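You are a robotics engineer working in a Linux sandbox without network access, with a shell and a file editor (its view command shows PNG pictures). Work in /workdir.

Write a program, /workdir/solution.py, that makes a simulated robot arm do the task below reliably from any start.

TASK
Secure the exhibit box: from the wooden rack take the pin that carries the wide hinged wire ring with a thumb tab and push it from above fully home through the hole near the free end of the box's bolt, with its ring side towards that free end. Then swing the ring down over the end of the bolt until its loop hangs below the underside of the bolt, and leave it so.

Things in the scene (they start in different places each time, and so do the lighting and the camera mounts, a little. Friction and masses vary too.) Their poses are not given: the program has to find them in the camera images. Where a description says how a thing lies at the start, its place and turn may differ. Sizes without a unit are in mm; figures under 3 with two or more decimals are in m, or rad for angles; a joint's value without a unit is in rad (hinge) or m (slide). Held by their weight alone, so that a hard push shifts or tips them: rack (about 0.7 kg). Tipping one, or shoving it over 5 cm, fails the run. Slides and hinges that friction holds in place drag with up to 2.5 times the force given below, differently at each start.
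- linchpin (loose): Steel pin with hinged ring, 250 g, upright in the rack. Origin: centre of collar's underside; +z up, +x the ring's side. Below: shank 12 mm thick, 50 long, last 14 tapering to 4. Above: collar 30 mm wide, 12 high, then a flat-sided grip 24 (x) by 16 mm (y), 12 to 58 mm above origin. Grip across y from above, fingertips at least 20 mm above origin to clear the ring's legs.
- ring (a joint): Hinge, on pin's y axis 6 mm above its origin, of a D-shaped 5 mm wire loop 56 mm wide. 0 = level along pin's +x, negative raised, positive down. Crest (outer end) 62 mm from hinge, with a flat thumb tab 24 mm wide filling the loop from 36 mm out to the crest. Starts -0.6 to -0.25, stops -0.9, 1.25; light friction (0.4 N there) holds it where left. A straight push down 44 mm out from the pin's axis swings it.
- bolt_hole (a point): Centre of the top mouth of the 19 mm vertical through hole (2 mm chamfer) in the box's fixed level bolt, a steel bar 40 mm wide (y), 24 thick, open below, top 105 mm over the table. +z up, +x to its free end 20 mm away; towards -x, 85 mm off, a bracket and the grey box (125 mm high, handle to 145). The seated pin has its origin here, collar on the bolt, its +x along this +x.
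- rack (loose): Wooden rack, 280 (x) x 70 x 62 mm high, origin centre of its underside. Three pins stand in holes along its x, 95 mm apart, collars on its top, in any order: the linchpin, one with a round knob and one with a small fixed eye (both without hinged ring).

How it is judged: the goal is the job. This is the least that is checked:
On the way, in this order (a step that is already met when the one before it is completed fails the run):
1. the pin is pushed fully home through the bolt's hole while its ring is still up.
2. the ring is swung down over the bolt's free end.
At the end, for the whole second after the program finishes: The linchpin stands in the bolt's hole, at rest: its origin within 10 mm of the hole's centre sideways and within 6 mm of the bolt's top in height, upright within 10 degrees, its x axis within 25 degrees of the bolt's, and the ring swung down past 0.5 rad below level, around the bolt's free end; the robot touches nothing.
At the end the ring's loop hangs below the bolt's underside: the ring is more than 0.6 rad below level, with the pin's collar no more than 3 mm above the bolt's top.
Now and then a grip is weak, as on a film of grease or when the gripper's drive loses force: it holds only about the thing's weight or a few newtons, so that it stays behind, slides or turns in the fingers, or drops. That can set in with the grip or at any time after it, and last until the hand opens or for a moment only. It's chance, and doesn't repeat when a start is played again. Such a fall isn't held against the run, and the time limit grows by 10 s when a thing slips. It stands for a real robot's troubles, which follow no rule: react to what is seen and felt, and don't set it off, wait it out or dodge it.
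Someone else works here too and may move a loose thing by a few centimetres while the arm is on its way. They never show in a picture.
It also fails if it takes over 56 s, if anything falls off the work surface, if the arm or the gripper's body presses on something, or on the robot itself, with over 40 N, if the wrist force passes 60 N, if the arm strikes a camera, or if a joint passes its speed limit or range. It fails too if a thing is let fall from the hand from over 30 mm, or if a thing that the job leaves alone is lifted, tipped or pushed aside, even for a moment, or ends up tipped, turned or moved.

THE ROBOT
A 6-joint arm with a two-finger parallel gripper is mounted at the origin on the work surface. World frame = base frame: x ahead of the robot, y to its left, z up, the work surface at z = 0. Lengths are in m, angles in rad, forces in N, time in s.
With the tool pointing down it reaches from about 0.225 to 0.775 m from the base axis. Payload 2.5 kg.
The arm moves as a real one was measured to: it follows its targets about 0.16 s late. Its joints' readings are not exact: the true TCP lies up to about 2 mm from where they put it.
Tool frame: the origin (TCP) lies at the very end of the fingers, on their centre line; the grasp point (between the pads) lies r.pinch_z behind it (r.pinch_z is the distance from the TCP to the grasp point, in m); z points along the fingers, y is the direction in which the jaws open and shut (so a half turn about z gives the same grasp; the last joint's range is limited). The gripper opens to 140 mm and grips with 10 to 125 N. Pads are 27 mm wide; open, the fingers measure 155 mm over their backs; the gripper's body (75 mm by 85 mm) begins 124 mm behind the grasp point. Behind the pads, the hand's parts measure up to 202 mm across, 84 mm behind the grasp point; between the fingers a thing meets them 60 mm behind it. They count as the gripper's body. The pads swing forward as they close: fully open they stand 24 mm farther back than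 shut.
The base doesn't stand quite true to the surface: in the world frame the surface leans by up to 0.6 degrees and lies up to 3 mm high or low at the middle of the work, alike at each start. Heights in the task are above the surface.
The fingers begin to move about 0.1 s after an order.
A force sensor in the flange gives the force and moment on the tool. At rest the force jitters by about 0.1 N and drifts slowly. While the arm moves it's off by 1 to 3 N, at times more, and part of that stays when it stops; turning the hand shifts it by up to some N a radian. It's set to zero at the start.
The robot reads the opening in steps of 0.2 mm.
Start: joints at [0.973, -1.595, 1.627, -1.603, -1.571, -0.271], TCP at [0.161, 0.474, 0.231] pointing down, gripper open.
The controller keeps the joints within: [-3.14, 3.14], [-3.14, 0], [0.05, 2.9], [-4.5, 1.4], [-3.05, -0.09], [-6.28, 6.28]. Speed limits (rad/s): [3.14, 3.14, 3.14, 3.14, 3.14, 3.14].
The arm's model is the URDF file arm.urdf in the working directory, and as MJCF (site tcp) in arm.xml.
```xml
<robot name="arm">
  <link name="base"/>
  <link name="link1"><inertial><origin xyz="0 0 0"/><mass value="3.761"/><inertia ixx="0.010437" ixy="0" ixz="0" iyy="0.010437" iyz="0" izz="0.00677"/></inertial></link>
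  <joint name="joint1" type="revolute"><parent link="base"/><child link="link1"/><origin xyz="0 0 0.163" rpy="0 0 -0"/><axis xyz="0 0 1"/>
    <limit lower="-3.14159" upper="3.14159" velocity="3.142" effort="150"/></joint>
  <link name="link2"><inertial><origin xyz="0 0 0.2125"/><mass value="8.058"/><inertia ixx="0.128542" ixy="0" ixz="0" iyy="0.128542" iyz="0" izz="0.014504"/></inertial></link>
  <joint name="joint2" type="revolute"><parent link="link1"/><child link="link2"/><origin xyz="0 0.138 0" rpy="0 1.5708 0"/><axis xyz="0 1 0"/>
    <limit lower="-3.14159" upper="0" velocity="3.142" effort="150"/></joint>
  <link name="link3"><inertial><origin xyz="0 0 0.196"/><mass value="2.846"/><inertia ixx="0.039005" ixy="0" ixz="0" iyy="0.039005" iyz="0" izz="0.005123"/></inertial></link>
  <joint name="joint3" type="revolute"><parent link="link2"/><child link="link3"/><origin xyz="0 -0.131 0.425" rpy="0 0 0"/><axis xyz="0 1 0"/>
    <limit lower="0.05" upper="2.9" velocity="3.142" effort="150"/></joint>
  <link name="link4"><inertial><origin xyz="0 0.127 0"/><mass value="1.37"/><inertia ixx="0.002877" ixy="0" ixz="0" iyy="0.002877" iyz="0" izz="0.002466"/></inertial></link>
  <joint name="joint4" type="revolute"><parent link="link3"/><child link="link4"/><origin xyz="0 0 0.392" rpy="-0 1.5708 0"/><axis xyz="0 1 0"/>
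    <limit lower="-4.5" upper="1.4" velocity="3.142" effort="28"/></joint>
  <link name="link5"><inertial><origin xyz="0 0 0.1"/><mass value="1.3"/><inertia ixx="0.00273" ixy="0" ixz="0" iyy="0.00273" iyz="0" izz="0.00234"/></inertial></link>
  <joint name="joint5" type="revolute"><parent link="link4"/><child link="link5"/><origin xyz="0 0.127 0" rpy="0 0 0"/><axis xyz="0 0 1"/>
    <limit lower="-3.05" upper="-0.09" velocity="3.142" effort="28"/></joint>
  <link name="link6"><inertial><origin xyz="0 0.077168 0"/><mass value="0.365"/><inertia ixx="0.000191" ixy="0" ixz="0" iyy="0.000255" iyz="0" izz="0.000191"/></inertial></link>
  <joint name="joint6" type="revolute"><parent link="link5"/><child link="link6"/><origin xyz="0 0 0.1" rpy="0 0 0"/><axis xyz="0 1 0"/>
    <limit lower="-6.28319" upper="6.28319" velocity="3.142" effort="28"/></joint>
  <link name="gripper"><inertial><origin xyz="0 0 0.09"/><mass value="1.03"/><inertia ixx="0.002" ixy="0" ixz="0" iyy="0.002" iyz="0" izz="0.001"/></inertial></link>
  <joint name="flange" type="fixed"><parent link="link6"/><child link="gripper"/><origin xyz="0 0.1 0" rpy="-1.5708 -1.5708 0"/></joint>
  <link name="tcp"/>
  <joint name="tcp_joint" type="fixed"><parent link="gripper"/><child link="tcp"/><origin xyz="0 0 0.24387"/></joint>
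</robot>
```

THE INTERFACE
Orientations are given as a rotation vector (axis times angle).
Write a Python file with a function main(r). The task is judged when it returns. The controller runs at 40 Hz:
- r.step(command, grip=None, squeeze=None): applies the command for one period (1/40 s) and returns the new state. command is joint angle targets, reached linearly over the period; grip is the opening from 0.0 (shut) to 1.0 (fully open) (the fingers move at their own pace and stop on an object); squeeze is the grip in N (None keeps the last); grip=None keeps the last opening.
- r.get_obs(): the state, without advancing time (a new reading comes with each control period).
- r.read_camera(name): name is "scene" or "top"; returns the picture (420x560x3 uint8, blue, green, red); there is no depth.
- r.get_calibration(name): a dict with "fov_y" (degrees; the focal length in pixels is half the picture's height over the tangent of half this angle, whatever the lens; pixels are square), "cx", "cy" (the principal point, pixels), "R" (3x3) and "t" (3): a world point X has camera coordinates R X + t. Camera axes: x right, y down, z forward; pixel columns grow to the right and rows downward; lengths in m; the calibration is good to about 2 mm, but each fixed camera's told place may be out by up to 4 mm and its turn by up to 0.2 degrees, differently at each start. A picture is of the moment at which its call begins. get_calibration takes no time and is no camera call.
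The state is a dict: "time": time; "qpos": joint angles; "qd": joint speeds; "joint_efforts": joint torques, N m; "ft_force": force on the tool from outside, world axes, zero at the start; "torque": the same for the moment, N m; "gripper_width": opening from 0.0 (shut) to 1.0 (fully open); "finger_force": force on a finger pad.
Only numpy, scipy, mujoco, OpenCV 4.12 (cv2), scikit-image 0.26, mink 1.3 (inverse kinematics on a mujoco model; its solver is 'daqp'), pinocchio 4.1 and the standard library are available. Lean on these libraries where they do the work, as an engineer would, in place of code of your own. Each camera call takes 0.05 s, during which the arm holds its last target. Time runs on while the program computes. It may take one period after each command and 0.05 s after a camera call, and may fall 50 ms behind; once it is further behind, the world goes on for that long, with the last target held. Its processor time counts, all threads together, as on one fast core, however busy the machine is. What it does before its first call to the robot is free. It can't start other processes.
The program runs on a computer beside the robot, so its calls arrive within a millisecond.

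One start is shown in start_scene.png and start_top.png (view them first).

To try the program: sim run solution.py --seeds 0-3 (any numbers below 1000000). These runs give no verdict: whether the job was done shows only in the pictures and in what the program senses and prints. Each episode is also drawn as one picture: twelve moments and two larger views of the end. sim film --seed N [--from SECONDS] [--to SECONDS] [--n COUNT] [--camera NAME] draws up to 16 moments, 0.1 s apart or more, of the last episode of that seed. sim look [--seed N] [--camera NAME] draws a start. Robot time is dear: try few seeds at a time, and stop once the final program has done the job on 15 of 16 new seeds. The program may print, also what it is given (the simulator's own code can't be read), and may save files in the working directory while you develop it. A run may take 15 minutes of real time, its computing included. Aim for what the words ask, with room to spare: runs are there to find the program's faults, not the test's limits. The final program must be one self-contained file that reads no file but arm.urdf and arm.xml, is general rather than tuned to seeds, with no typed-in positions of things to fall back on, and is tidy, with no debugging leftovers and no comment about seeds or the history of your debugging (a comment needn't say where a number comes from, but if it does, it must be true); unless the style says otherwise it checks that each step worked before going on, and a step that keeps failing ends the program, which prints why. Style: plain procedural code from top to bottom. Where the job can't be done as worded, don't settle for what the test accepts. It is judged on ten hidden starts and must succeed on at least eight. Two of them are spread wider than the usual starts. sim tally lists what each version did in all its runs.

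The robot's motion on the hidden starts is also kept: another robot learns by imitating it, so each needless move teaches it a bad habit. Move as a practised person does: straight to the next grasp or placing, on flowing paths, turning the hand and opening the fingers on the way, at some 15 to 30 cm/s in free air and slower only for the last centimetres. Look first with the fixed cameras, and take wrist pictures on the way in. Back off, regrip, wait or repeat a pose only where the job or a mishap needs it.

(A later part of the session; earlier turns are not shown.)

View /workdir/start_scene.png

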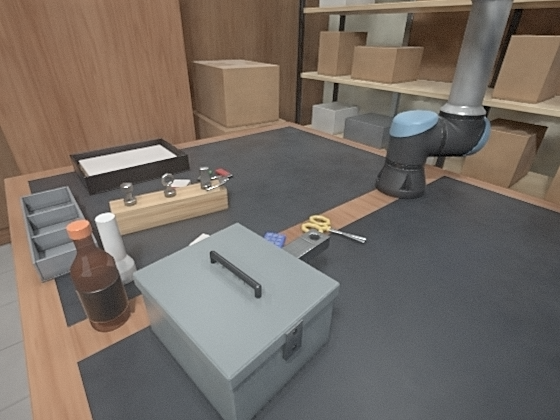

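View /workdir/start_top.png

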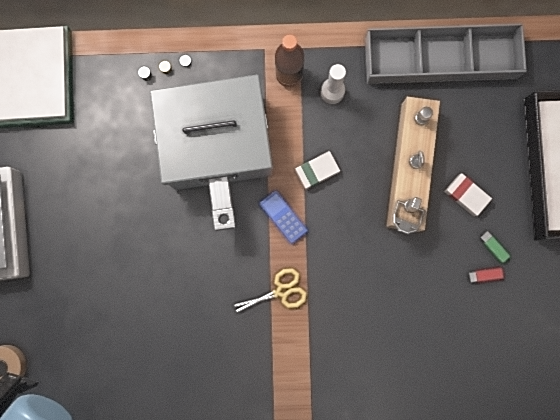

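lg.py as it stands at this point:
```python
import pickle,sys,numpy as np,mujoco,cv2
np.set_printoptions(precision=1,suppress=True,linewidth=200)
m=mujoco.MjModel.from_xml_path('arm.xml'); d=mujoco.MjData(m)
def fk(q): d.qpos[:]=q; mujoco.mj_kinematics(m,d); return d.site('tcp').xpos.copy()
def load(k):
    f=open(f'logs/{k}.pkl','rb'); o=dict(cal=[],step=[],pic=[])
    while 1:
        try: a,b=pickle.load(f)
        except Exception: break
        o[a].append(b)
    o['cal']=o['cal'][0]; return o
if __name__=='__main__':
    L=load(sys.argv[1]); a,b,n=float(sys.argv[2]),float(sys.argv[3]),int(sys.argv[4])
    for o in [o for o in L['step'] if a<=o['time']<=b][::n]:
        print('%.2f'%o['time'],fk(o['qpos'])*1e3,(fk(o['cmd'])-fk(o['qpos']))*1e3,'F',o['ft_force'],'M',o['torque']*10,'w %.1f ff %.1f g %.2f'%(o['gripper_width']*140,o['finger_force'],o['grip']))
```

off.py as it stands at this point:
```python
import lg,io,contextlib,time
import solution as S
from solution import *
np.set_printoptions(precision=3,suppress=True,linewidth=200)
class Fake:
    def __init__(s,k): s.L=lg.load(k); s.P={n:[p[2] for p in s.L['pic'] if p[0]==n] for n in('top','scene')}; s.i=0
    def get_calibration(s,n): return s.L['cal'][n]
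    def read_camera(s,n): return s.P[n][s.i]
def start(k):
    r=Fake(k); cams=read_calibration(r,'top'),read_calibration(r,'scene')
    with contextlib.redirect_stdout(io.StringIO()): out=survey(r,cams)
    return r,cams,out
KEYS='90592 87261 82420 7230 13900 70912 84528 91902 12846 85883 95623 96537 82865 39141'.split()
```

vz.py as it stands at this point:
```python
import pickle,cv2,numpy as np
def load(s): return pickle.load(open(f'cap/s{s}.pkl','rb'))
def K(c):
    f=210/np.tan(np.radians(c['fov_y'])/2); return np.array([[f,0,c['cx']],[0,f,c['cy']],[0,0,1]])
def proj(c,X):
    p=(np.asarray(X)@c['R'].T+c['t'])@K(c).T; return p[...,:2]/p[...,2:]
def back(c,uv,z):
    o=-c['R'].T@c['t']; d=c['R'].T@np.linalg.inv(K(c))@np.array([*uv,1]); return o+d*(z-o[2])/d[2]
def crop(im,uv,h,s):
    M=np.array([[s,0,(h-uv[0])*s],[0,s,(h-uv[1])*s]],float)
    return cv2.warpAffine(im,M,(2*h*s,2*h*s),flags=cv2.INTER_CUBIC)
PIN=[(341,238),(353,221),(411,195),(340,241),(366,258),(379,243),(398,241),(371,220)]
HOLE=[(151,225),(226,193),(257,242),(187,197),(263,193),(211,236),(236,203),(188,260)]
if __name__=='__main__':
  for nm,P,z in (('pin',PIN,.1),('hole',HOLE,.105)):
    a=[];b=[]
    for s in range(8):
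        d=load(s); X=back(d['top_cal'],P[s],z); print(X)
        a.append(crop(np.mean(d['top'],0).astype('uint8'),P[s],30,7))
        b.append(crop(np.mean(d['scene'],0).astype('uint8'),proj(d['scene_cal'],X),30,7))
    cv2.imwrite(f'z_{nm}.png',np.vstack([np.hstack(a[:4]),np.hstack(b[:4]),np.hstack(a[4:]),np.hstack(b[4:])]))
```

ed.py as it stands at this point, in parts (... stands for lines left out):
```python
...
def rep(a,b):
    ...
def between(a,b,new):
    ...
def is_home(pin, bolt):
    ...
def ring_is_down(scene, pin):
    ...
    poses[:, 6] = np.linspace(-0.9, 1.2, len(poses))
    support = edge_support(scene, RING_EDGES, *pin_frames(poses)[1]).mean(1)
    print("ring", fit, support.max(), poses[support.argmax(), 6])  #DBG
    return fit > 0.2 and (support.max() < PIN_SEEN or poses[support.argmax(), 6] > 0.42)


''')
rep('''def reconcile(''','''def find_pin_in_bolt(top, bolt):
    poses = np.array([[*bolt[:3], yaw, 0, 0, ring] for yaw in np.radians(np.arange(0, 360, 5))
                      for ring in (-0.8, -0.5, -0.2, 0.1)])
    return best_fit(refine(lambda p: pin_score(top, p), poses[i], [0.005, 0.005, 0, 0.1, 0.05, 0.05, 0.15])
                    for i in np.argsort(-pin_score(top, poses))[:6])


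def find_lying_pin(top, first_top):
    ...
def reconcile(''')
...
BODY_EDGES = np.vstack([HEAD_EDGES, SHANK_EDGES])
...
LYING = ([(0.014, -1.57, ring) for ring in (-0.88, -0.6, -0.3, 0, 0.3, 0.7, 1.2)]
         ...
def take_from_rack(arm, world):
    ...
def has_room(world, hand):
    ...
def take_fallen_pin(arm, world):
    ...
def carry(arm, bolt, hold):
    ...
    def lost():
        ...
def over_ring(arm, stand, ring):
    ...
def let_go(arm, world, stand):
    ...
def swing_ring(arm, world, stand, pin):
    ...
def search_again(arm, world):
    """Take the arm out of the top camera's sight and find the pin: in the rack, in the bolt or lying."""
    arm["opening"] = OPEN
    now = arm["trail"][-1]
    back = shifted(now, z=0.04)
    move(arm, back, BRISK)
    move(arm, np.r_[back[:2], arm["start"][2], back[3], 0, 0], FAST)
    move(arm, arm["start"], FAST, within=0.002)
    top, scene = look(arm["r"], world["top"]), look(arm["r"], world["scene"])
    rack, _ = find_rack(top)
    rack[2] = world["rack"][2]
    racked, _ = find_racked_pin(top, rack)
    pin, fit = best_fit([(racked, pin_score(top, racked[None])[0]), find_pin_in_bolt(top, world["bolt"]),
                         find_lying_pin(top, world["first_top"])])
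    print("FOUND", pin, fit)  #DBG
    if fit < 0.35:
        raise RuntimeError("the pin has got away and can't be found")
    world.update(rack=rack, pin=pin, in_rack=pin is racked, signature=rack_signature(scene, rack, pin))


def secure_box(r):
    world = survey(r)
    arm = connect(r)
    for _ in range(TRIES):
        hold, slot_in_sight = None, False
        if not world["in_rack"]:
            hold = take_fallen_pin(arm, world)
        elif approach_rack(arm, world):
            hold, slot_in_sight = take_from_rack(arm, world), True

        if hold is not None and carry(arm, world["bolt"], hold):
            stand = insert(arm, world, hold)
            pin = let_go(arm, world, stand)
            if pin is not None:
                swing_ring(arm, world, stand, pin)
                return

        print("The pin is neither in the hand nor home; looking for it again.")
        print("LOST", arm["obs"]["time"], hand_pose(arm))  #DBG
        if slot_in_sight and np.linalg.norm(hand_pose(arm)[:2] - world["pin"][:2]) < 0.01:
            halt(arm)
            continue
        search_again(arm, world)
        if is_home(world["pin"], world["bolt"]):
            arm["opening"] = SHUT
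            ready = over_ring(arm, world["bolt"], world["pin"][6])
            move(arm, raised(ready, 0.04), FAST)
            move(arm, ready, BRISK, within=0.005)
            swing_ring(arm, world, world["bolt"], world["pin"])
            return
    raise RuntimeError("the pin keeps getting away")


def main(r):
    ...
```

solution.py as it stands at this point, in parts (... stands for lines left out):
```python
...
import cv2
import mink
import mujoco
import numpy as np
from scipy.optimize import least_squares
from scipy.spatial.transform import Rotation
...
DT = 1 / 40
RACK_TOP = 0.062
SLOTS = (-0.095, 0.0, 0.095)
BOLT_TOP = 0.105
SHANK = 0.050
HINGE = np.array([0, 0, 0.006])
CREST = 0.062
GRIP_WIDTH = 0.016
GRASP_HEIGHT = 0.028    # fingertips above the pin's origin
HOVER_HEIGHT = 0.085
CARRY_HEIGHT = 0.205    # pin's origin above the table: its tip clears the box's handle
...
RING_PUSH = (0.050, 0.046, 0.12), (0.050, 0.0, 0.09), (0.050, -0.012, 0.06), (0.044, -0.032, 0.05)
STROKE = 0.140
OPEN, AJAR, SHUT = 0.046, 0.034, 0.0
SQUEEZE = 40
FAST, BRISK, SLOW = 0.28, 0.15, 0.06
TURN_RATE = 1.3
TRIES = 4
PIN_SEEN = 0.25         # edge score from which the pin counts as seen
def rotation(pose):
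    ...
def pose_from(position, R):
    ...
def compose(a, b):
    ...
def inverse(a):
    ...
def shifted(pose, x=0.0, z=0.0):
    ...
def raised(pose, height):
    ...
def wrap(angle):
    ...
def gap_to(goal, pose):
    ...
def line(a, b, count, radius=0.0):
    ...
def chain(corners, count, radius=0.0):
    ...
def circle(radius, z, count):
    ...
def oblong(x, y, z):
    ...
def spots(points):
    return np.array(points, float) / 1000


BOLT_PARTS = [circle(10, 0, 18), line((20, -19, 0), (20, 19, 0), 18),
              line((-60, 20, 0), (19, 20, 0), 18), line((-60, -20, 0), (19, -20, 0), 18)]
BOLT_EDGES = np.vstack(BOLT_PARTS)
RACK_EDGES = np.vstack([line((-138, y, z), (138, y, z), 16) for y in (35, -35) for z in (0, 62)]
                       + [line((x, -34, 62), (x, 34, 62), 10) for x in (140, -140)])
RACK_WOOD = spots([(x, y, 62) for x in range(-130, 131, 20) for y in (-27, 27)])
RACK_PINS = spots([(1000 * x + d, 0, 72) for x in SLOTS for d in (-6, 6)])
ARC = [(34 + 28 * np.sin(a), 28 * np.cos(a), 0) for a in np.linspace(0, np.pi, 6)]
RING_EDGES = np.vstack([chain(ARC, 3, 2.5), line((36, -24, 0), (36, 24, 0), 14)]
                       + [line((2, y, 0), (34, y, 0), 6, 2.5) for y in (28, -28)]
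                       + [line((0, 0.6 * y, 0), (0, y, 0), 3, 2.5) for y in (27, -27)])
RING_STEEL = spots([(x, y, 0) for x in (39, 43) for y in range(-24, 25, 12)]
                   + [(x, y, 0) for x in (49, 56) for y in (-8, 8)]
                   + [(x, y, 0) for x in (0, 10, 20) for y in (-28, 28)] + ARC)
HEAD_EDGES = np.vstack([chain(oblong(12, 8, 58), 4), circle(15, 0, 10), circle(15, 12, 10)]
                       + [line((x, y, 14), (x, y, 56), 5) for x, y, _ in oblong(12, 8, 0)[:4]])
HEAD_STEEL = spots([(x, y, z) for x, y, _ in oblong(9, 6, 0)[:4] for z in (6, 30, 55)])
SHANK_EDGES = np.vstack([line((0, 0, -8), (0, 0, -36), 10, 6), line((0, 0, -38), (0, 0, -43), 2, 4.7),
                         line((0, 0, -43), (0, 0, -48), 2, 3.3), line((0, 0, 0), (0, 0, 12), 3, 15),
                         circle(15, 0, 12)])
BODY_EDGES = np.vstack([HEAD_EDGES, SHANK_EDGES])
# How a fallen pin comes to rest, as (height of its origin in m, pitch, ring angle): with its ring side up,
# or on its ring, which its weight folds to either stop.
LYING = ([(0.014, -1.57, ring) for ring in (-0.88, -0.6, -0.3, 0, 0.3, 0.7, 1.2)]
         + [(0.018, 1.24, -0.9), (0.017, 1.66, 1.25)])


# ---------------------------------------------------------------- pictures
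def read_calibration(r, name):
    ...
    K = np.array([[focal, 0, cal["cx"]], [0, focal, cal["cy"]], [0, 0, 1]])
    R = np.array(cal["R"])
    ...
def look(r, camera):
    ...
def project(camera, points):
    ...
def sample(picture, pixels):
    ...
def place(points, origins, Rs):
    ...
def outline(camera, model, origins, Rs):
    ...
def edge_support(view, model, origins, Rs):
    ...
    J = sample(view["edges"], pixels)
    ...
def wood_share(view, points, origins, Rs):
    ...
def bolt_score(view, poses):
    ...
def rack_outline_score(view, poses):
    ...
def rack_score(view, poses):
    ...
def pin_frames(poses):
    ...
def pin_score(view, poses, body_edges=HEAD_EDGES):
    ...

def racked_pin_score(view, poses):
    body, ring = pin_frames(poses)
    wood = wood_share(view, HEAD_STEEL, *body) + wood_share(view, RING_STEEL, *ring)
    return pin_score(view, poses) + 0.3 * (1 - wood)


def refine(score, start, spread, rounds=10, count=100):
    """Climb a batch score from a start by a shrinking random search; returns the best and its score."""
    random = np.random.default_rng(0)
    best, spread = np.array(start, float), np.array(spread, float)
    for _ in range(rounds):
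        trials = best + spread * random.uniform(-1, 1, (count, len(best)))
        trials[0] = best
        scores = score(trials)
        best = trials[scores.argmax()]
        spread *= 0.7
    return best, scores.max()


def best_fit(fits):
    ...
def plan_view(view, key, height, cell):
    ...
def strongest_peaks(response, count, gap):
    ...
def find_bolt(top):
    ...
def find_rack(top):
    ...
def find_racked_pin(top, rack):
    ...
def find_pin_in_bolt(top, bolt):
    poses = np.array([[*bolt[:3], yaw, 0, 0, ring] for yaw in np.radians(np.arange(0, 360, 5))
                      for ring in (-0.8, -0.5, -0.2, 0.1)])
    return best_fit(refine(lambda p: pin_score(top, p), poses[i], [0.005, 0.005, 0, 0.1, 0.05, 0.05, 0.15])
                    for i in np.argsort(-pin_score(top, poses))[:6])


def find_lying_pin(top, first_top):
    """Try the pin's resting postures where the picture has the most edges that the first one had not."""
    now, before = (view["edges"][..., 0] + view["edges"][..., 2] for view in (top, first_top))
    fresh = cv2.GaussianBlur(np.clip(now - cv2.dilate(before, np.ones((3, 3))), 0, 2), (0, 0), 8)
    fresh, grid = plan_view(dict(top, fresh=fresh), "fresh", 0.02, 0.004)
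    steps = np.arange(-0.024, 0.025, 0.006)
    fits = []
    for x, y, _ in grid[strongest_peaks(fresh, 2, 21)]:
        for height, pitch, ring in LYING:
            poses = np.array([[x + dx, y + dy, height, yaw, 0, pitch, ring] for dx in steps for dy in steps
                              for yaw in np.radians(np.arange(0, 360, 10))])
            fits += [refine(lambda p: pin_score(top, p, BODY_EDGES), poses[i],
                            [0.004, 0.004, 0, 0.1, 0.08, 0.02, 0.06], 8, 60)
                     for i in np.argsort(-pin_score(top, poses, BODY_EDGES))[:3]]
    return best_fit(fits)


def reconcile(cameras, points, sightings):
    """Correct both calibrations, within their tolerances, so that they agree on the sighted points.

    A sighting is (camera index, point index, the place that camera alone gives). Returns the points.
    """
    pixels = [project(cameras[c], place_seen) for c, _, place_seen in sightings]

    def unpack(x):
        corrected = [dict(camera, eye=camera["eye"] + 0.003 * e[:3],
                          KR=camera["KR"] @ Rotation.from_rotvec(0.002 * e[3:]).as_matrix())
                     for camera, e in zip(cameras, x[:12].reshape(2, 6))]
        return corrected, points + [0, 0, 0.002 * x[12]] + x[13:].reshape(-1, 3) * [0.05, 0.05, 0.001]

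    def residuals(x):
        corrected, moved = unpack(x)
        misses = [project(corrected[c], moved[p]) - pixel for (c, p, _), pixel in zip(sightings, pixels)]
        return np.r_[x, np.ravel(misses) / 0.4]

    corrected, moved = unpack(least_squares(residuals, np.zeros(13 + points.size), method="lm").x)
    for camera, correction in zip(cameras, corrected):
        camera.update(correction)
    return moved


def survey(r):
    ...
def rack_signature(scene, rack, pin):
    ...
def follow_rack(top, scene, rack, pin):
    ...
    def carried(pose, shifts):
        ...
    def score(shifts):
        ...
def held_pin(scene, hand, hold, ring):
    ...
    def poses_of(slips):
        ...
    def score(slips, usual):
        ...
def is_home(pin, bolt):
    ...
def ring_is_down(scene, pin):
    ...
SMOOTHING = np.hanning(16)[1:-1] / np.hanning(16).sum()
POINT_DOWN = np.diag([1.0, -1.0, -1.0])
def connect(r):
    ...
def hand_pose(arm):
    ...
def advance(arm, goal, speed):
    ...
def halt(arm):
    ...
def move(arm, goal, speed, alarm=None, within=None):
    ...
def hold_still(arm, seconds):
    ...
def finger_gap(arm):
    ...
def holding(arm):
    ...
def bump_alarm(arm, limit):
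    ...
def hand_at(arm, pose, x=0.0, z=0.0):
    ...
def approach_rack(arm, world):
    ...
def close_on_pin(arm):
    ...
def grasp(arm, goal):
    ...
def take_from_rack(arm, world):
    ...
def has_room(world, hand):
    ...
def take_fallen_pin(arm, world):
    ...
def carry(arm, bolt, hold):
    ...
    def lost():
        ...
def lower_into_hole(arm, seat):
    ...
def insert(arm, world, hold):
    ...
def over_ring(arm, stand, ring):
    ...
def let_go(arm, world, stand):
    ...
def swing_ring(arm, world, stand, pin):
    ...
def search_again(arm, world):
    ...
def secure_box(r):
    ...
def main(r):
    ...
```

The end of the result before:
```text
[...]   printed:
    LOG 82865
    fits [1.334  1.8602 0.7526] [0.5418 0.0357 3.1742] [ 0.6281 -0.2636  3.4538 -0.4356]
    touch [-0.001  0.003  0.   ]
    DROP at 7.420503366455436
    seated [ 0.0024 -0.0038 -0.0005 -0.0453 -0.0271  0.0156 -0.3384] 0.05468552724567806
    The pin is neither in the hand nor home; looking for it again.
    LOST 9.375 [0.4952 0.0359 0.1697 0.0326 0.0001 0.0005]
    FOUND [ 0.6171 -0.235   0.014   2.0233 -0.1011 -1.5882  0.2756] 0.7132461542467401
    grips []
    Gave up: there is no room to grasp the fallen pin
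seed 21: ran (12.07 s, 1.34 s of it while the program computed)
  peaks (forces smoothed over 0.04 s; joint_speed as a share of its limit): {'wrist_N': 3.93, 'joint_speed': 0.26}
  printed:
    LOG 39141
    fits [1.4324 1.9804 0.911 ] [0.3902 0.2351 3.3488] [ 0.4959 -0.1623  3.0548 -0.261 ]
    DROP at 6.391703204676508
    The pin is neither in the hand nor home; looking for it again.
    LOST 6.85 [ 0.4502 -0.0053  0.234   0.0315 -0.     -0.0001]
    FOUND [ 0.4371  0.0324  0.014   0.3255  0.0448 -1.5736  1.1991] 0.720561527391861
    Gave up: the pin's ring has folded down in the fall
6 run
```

```bash
cd /workdir; cat > fv.py <<'E'
import lg,sys,cv2,numpy as np,vz,re
import solution as S
txt=open('runs.txt').read(); rows=[]
for k in sys.argv[1:]:
    t=txt[txt.rindex('LOG '+k):]; p=np.array(re.search(r'FOUND \[(.*?)\]',t).group(1).split(),float)
    L=lg.load(k); T=[x for x in L['pic'] if x[0]=='top']; P=[x for x in L['pic'] if x[0]=='scene' and x[1]['time']>T[1][1]['time']]
    row=[]
    for n,o,im in (T[1],P[0]):
        uv=vz.proj(L['cal'][n],p[:3]); c=vz.crop(im,uv,50,3)
        for m,fr in zip((S.BODY_EDGES,S.RING_EDGES),S.pin_frames(p[None])):
            for q in vz.proj(L['cal'][n],S.place(m[:,:3],*fr)[0]):
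                x,y=((q-uv+50)*3).round().astype(int); c[y%300,x%300]=(0,0,255)
        row.append(c)
    rows.append(np.hstack(row))
while len(rows)%3: rows.append(rows[0]*0)
cv2.imwrite('t.png',np.vstack([np.hstack(rows[i:i+3]) for i in range(0,len(rows),3)]))
E
python fv.py 12846 95623 96537 82865 39141; ls pics | tail -3; python lg.py 96537 14.6 15.8 4
```

View /workdir/t.png

```text
film_44_21.png
look_1.png
part_0_0.png
14.62 [510.    8.   45.3] [ 0.5 -7.2 -9.2] F [-0.5 -0.8  0.5] M [12.8  1.1  0.4] w 45.9 ff 0.0 g 0.33
14.72 [510.4   3.2  39.1] [ 0.6 -7.6 -9. ] F [-1.  -0.8  0.5] M [12.7  1.  -0. ] w 45.9 ff 0.0 g 0.33
14.82 [510.9  -1.9  33. ] [ 0.6 -7.7 -9. ] F [-0.3 -1.3  1.1] M [12.5  0.9 -0. ] w 45.9 ff 0.0 g 0.33
14.92 [511.3  -7.1  27. ] [ 0.5 -7.4 -8.6] F [-0.  -1.4  1.2] M [12.6  1.1  0. ] w 45.9 ff 0.0 g 0.33
15.02 [511.7 -12.1  21.3] [ 0.4 -5.4 -6.2] F [-0.6 -1.1  0.6] M [12.6  1.1  0. ] w 45.9 ff 0.0 g 0.33
15.12 [511.9 -15.7  17.1] [ 0.3 -2.5 -2.8] F [ 0.5 -1.5 -0.2] M [12.5  1.  -0.1] w 45.9 ff 0.0 g 0.33
15.22 [512.  -17.4  15.1] [ 0.1 -0.8 -0.8] F [-0.8 -1.4  0.5] M [12.6  1.2 -0. ] w 45.9 ff 0.0 g 0.23
15.32 [512.1 -18.   14.5] [-9.9 -1.4  0.1] F [-1.2 -1.9  3. ] M [ 7.9  3.3 -1.8] w 32.7 ff 0.8 g 0.26
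15.42 [508.1 -18.7  14.5] [-5.9 -0.7  0.1] F [-0.5 -1.7 -0.2] M [12.6  1.5 -0.3] w 33.3 ff 0.0 g 0.00
15.52 [504.  -19.1  14.6] [-1.8 -0.3  0.1] F [ 0.2 -1.4  0. ] M [12.5  1.6 -0.3] w 32.1 ff 0.0 g 0.00
15.62 [502.8 -19.4  14.7] [-0.6 -0.  -0.1] F [ 0.4 -2.8  4.3] M [ 1.9 -0.9  1.4] w 7.7 ff 9.5 g 0.00
15.72 [502.9 -19.8  15.5] [-0.7  0.7 -0.6] F [ 0.4 -3.4  7.4] M [-7.6 -2.4  1.7] w 0.8 ff 14.1 g 0.33
```

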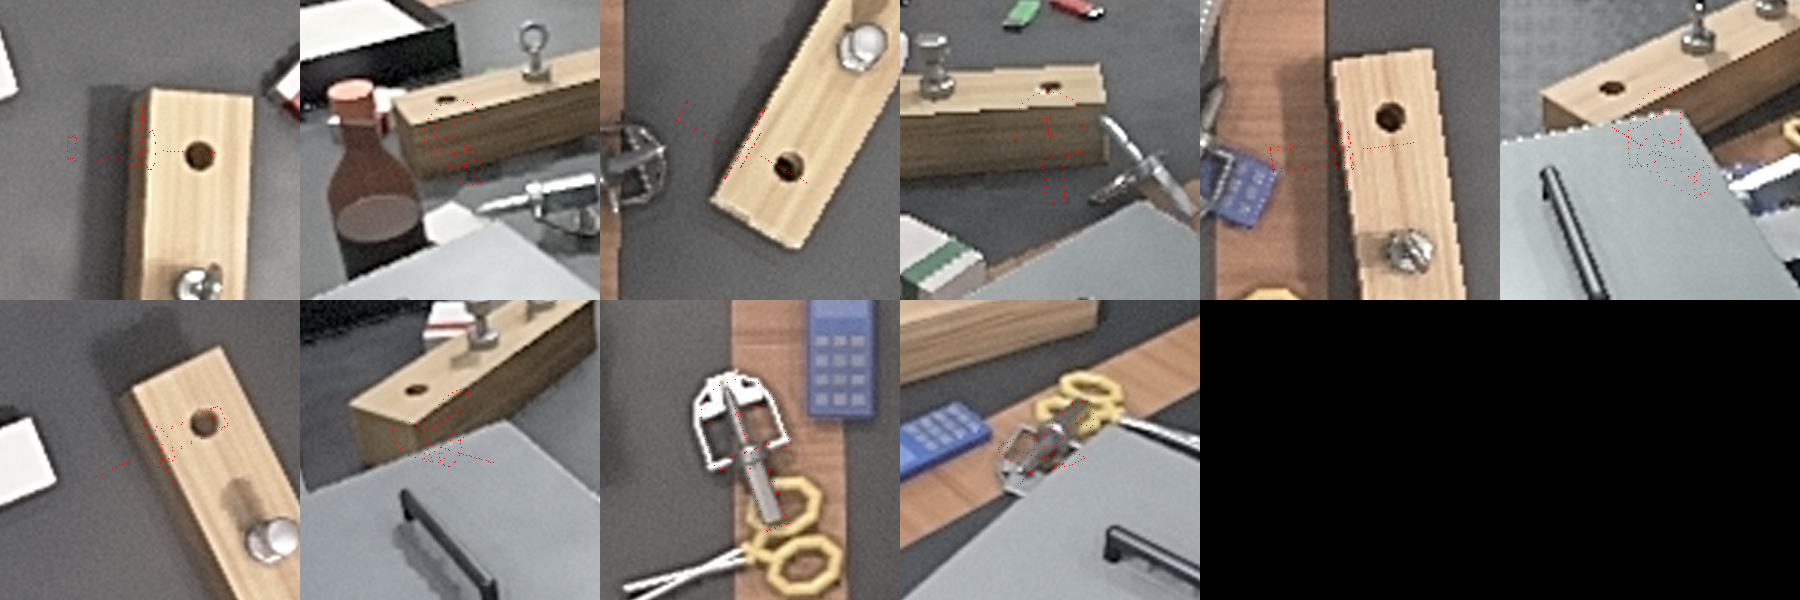

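```bash
cd /workdir; cat > ed2.py <<'E'
s=open('solution.py').read()
def rep(a,b):
    global s
    assert s.count(a)==1,a
    s=s.replace(a,b)
def between(a,b,new):
    global s
    i=s.index(a); j=s.index(b,i) if b else len(s)
    s=s[:i]+new+s[j:]
def save(): open('solution.py','w').write(s)
E
cat > ed.py <<'E'
exec(open('ed2.py').read())
between('def find_lying_pin(','def reconcile(','''def find_lying_pin(top, first_top):
    """Try the pin's resting postures on the edges that the first picture did not have."""
    now, before = (view["edges"][..., 0] + view["edges"][..., 2] for view in (top, first_top))
    gain = np.clip(now - cv2.dilate(before, np.ones((3, 3))), 0, 2)
    fresh = dict(top, edges=top["edges"] * (gain / (now + 1e-6))[..., None],
                 amount=cv2.GaussianBlur(gain, (0, 0), 8))
    amount, grid = plan_view(fresh, "amount", 0.02, 0.004)
    steps = np.arange(-0.024, 0.025, 0.006)
    starts = []
    for x, y, _ in grid[strongest_peaks(amount, 2, 21)]:
        for height, pitch, ring in LYING:
            poses = np.array([[x + dx, y + dy, height, yaw, 0, pitch, ring] for dx in steps for dy in steps
                              for yaw in np.radians(np.arange(0, 360, 10))])
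            starts += list(poses[np.argsort(-lying_pin_score(fresh, poses))[:3]])
    return best_fit(refine(lambda p: lying_pin_score(fresh, p), start, [0.004, 0.004, 0, 0.1, 0.08, 0.03, 0.06], 8, 60)
                    for start in starts)


''')
rep('''def refine(''','''def lying_pin_score(view, poses):
    body, ring = pin_frames(poses)
    parts = np.stack([edge_support(view, model, *frames).mean(1)
                      for model, frames in ((HEAD_EDGES, body), (SHANK_EDGES, body), (RING_EDGES, ring))])
    return (parts.mean(0) + parts.min(0)) / 2


def refine(''')
rep('BODY_EDGES = np.vstack([HEAD_EDGES, SHANK_EDGES])\n','')
save()
E
python ed.py; cat > t6.py <<'E'
from off import *
import vz,sys
rows=[]
for k in sys.argv[1:]:
    r=Fake(k)
    with contextlib.redirect_stdout(io.StringIO()): w=survey(r)
    L=r.L; T=[x for x in L['pic'] if x[0]=='top']; P=[x for x in L['pic'] if x[0]=='scene' and x[1]['time']>T[1][1]['time']]
    r.P['scene'][1]=P[0][2]; r.i=1; top,sc=look(r,w['top']),look(r,w['scene'])
    fits=[]; ob=S.best_fit; S.best_fit=lambda F:(fits.extend(F),ob(fits))[1]
    p,f=find_lying_pin(top,w['first_top']); S.best_fit=ob
    rk,_=find_rack(top); print(k,'rack',pin_score(top,find_racked_pin(top,rk)[0][None]),'bolt',find_pin_in_bolt(top,w['bolt'])[1])
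    for q,g in sorted(fits,key=lambda f:-f[1])[:5]: print('   ',q,'%.2f %.2f'%(g,lying_pin_score(sc,q[None])[0]))
    row=[]
    for v in (top,sc):
        uv=project(v['camera'],p[:3]); c=vz.crop(v['image'].clip(0,255).astype('uint8'),uv,40,5)
        for m,fr in zip((np.vstack([HEAD_EDGES,SHANK_EDGES]),RING_EDGES),pin_frames(p[None])):
            for q in outline(v['camera'],m,*fr)[0][0]: cv2.circle(c,tuple(((q-uv+40)*5).round().astype(int)),1,(0,0,255),-1)
        row.append(c)
    rows.append(np.hstack(row))
while len(rows)%2: rows.append(rows[0]*0)
cv2.imwrite('t.png',np.vstack([np.hstack(rows[i:i+2]) for i in range(0,len(rows),2)]))
E
python t6.py 12846 95623 96537 82865 39141
```

View /workdir/t.png

```text
12846 rack [0.175] bolt 0.3904438078795734
    [ 0.569 -0.172  0.018  2.661  0.034  1.28  -0.936] 0.41 -0.00
    [ 0.569 -0.172  0.018  2.66   0.037  1.213 -0.967] 0.41 0.03
    [ 0.572 -0.173  0.014  5.82  -0.086 -1.54  -0.956] 0.34 0.00
    [ 0.572 -0.173  0.014  5.81  -0.039 -1.539 -0.988] 0.34 0.04
    [ 0.565 -0.163  0.014  1.02   0.083 -1.543  0.014] 0.29 -0.17
95623 rack [0.296] bolt 0.36609377016264094
    [ 0.494 -0.025  0.017  1.94  -0.102  1.652  1.244] 0.21 -0.03
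    [ 0.493 -0.025  0.017  1.937 -0.09   1.639  1.264] 0.21 -0.03
    [ 0.491 -0.025  0.017  1.847 -0.063  1.608  1.285] 0.21 0.02
    [ 0.492 -0.025  0.014  4.977  0.021 -1.587  1.211] 0.20 -0.06
    [ 0.494 -0.025  0.014  5.065 -0.037 -1.56  -0.004] 0.19 -0.10
96537 rack [0.158] bolt 0.3137528499191169
    [ 0.478  0.092  0.014  5.81  -0.005 -1.558 -0.062] 0.21 -0.12
    [ 0.478  0.077  0.014  5.889  0.034 -1.594 -0.176] 0.20 -0.10
    [ 0.482  0.082  0.014  5.632 -0.093 -1.536 -0.221] 0.20 -0.16
    [ 0.477  0.074  0.014  6.022 -0.055 -1.566 -0.197] 0.20 -0.09
    [ 0.474  0.085  0.014  5.712 -0.021 -1.553  0.029] 0.20 -0.13
82865 rack [0.149] bolt 0.3832261041733085
    [ 0.477 -0.007  0.014 -0.125 -0.184 -1.618  0.071] 0.29 0.00
    [ 0.477 -0.01   0.014 -0.054 -0.157 -1.609  0.074] 0.29 0.03
    [ 0.477 -0.009  0.014 -0.05   0.091 -1.612  0.081] 0.27 0.01
    [ 0.477 -0.019  0.014  3.079 -0.112 -1.532  0.192] 0.26 -0.01
    [ 0.477 -0.019  0.014  3.061 -0.113 -1.567  0.178] 0.25 -0.01
39141 rack [0.228] bolt 0.33392164152490816
    [ 0.439  0.065  0.014  1.904 -0.118 -1.574  0.025] 0.33 0.04
    [ 0.436  0.064  0.014  1.846  0.054 -1.605  0.052] 0.31 0.02
    [ 0.448  0.067  0.014  1.849  0.045 -1.566  0.048] 0.29 0.01
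    [ 0.449  0.064  0.014  5.074 -0.067 -1.519  1.225] 0.27 0.06
    [ 0.451  0.068  0.014  1.771  0.109 -1.586 -0.942] 0.27 0.01
```

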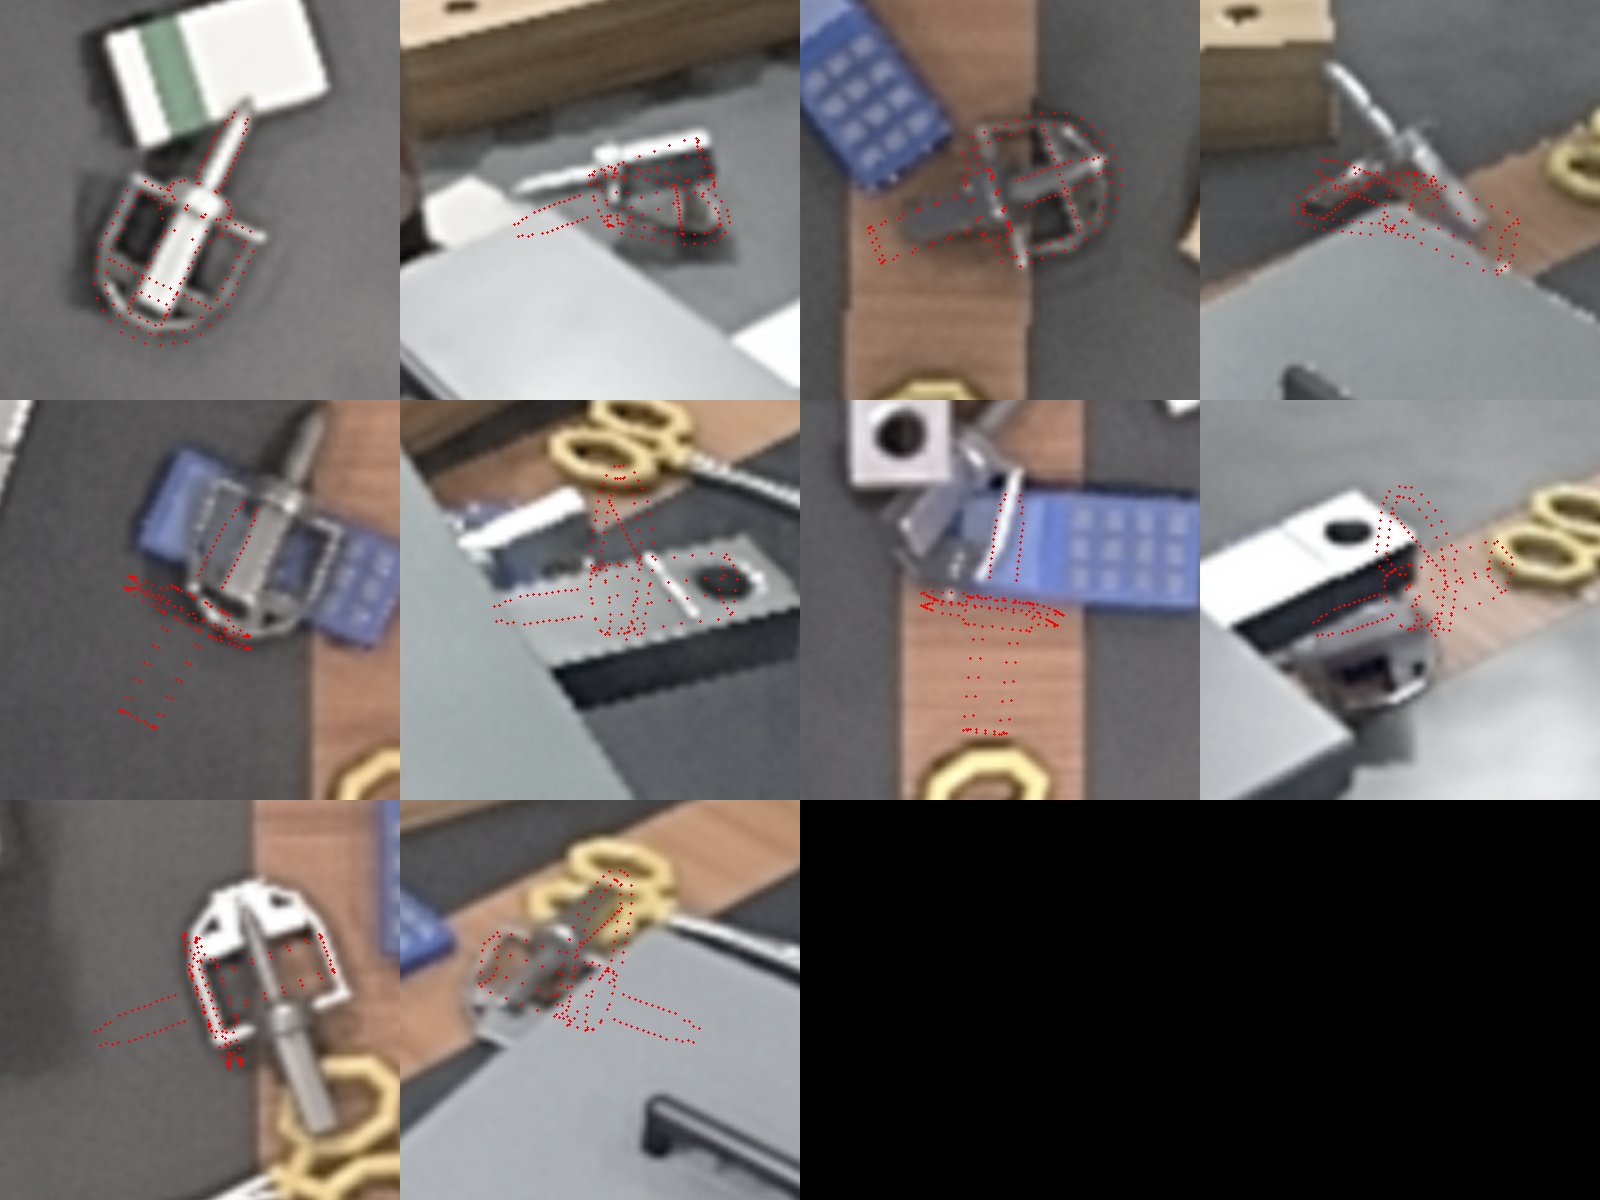

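```bash
cd /workdir; cat > ed.py <<'E'
exec(open('ed2.py').read())
between('def find_pin_in_bolt(','def reconcile(','''def news_in(top, first_top):
    """The view with the edges toned down that the first picture had too, and a map of where new ones crowd."""
    now, before = (view["edges"][..., 0] + view["edges"][..., 2] for view in (top, first_top))
    gain = np.clip(now - cv2.dilate(before, np.ones((3, 3))), 0, None)
    weight = 0.15 + 0.85 * gain / (now + 1e-6)
    return dict(top, edges=top["edges"] * weight[..., None], crowd=cv2.GaussianBlur(np.minimum(gain, 2), (0, 0), 8))


def find_pin_in_bolt(news, bolt):
    poses = np.array([[*bolt[:3], yaw, 0, 0, ring] for yaw in np.radians(np.arange(0, 360, 5))
                      for ring in (-0.8, -0.5, -0.2, 0.1)])
    return best_fit(refine(lambda p: pin_score(news, p), poses[i], [0.005, 0.005, 0, 0.1, 0.05, 0.05, 0.15])
                    for i in np.argsort(-pin_score(news, poses))[:6])


def find_lying_pin(news, scene):
    """Try the pin's resting postures where new edges crowd; the scene camera adds its height and slant."""
    crowd, grid = plan_view(news, "crowd", 0.02, 0.004)
    steps = np.arange(-0.025, 0.026, 0.005)
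    fits = []
    for x, y, _ in grid[strongest_peaks(crowd, 2, 21)]:
        for height, pitch, ring in LYING:
            poses = np.array([[x + dx, y + dy, height, yaw, 0, pitch, ring] for dx in steps for dy in steps
                              for yaw in np.radians(np.arange(0, 360, 10))])
            fits += [refine(lambda p: lying_pin_score(news, p), poses[i], [0.004, 0.004, 0, 0.1, 0.08, 0.08, 0.03], 8, 60)
                     for i in np.argsort(-lying_pin_score(news, poses))[:4]]
    pin, fit = best_fit(fits)
    both, _ = best_fit(refine(lambda p: lying_pin_score(news, p) + lying_pin_score(scene, p),
                              pin + [0, 0, lift, 0, 0, 0, 0], [0.002, 0.002, 0.004, 0.03, 0.06, 0.12, 0.03])
                       for lift in (0, 0.007, 0.014))
    return both if lying_pin_score(scene, both[None])[0] > 0.2 else pin, fit


''')
rep('''    return (parts.mean(0) + parts.min(0)) / 2


def refine''','''    return np.cbrt(np.clip(parts, 0.002, 0.6).prod(0))


def refine''')
between('    racked, _ = find_racked_pin','def secure_box','''    pin, fit = find_racked_pin(top, rack)
    in_rack = fit > 0.48
    if not in_rack:
        news = news_in(top, world["first_top"])
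        pin, fit = find_pin_in_bolt(news, world["bolt"])
        if fit < PIN_SEEN:
            pin, fit = find_lying_pin(news, scene)
    print("FOUND", pin, fit)  #DBG
    if fit < PIN_SEEN:
        raise RuntimeError("the pin has got away and can't be made out")
    world.update(rack=rack, pin=pin, in_rack=in_rack, signature=rack_signature(scene, rack, pin))


''')
save()
E
python ed.py; sed -i "s/p,f=find_lying_pin(top,w\['first_top'\])/news=news_in(top,w['first_top']); p,f=find_lying_pin(news,sc); print(p,f,lying_pin_score(sc,p[None]))/; s/find_pin_in_bolt(top,/find_pin_in_bolt(news,/; s/pin_score(top,find_racked_pin(top,rk)\[0\]\[None\])/find_racked_pin(top,rk)[1]/; s/S.best_fit=lambda F:(fits.extend(F),ob(fits))\[1\]/S.best_fit=lambda F:(fits or fits.extend(F),ob(F))[1]/" t6.py; time python t6.py 12846 95623 96537 82865 39141
```

View /workdir/t.png

```text
[ 0.568 -0.17   0.032  2.666 -0.004  1.435 -0.872] 0.5241097272038451 [0.315]
12846 rack 0.3347034396538492 bolt 0.14884988863452234
    [ 0.57  -0.172  0.018  2.66   0.011  1.391 -0.853] 0.52 0.04
    [ 0.57  -0.172  0.018  2.662  0.021  1.32  -0.944] 0.50 0.01
    [ 0.57  -0.172  0.018  2.653  0.031  1.282 -0.916] 0.50 0.01
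    [ 0.569 -0.172  0.018  2.65   0.014  1.228 -0.912] 0.49 0.01
    [ 0.565 -0.17   0.014  5.802 -0.09  -1.692 -0.883] 0.45 0.15
[ 0.494 -0.025  0.017  1.94  -0.081  1.623  1.211] 0.2623862858752533 [0.008]
95623 rack 0.3859739818541973 bolt 0.15294909628810982
    [ 0.494 -0.025  0.017  1.94  -0.081  1.623  1.211] 0.26 0.01
    [ 0.494 -0.025  0.014  5.087  0.08  -1.638  1.222] 0.26 0.01
    [ 0.494 -0.025  0.017  1.951 -0.083  1.625  1.253] 0.26 0.01
    [ 0.493 -0.026  0.014  1.875 -0.098 -1.521 -0.63 ] 0.25 0.01
    [ 0.495 -0.025  0.014  5.096  0.057 -1.583  1.223] 0.25 0.01
[ 0.482  0.081  0.014  5.646 -0.054 -1.512 -0.249] 0.26503592665880715 [0.007]
96537 rack 0.31213714086841154 bolt 0.1268964397055243
    [ 0.482  0.081  0.014  5.646 -0.054 -1.512 -0.249] 0.27 0.01
    [ 0.482  0.082  0.014  5.622 -0.049 -1.637 -0.012] 0.26 0.01
    [ 0.478  0.093  0.014  5.802  0.006 -1.594 -0.003] 0.25 0.01
    [ 0.477  0.075  0.014  5.976 -0.146 -1.517 -0.264] 0.25 0.01
    [ 0.472  0.089  0.014  2.477  0.006 -1.524 -0.005] 0.24 0.00
[ 0.476 -0.013  0.014 -0.102 -0.143 -1.586  0.057] 0.3569626155372103 [0.055]
82865 rack 0.309732575126705 bolt 0.16684452798165825
    [ 0.476 -0.013  0.014 -0.102 -0.143 -1.586  0.057] 0.36 0.05
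    [ 0.477 -0.007  0.014 -0.07   0.098 -1.598  0.028] 0.35 0.05
    [ 0.476 -0.013  0.014  6.191 -0.154 -1.584  0.04 ] 0.35 0.04
    [ 0.477 -0.007  0.014 -0.073  0.117 -1.591  0.017] 0.35 0.06
    [ 0.476 -0.01   0.014  6.213 -0.182 -1.67   0.218] 0.32 0.01
[ 0.451  0.068  0.014  1.771 -0.118 -1.577  0.045] 0.37341949687504145 [0.012]
39141 rack 0.32939907680445957 bolt 0.12785589611873938
    [ 0.451  0.068  0.014  1.771 -0.118 -1.577  0.045] 0.37 0.01
    [ 0.457  0.069  0.014  1.646 -0.117 -1.581  0.013] 0.37 0.01
    [ 0.449  0.064  0.014  5.071 -0.066 -1.503  1.224] 0.35 0.08
    [ 0.451  0.068  0.014  1.722  0.106 -1.584  0.026] 0.35 0.00
    [ 0.451  0.068  0.014  1.77   0.043 -1.552 -0.019] 0.35 0.01

real	0m13.701s
user	0m13.817s
sys	0m0.444s
```

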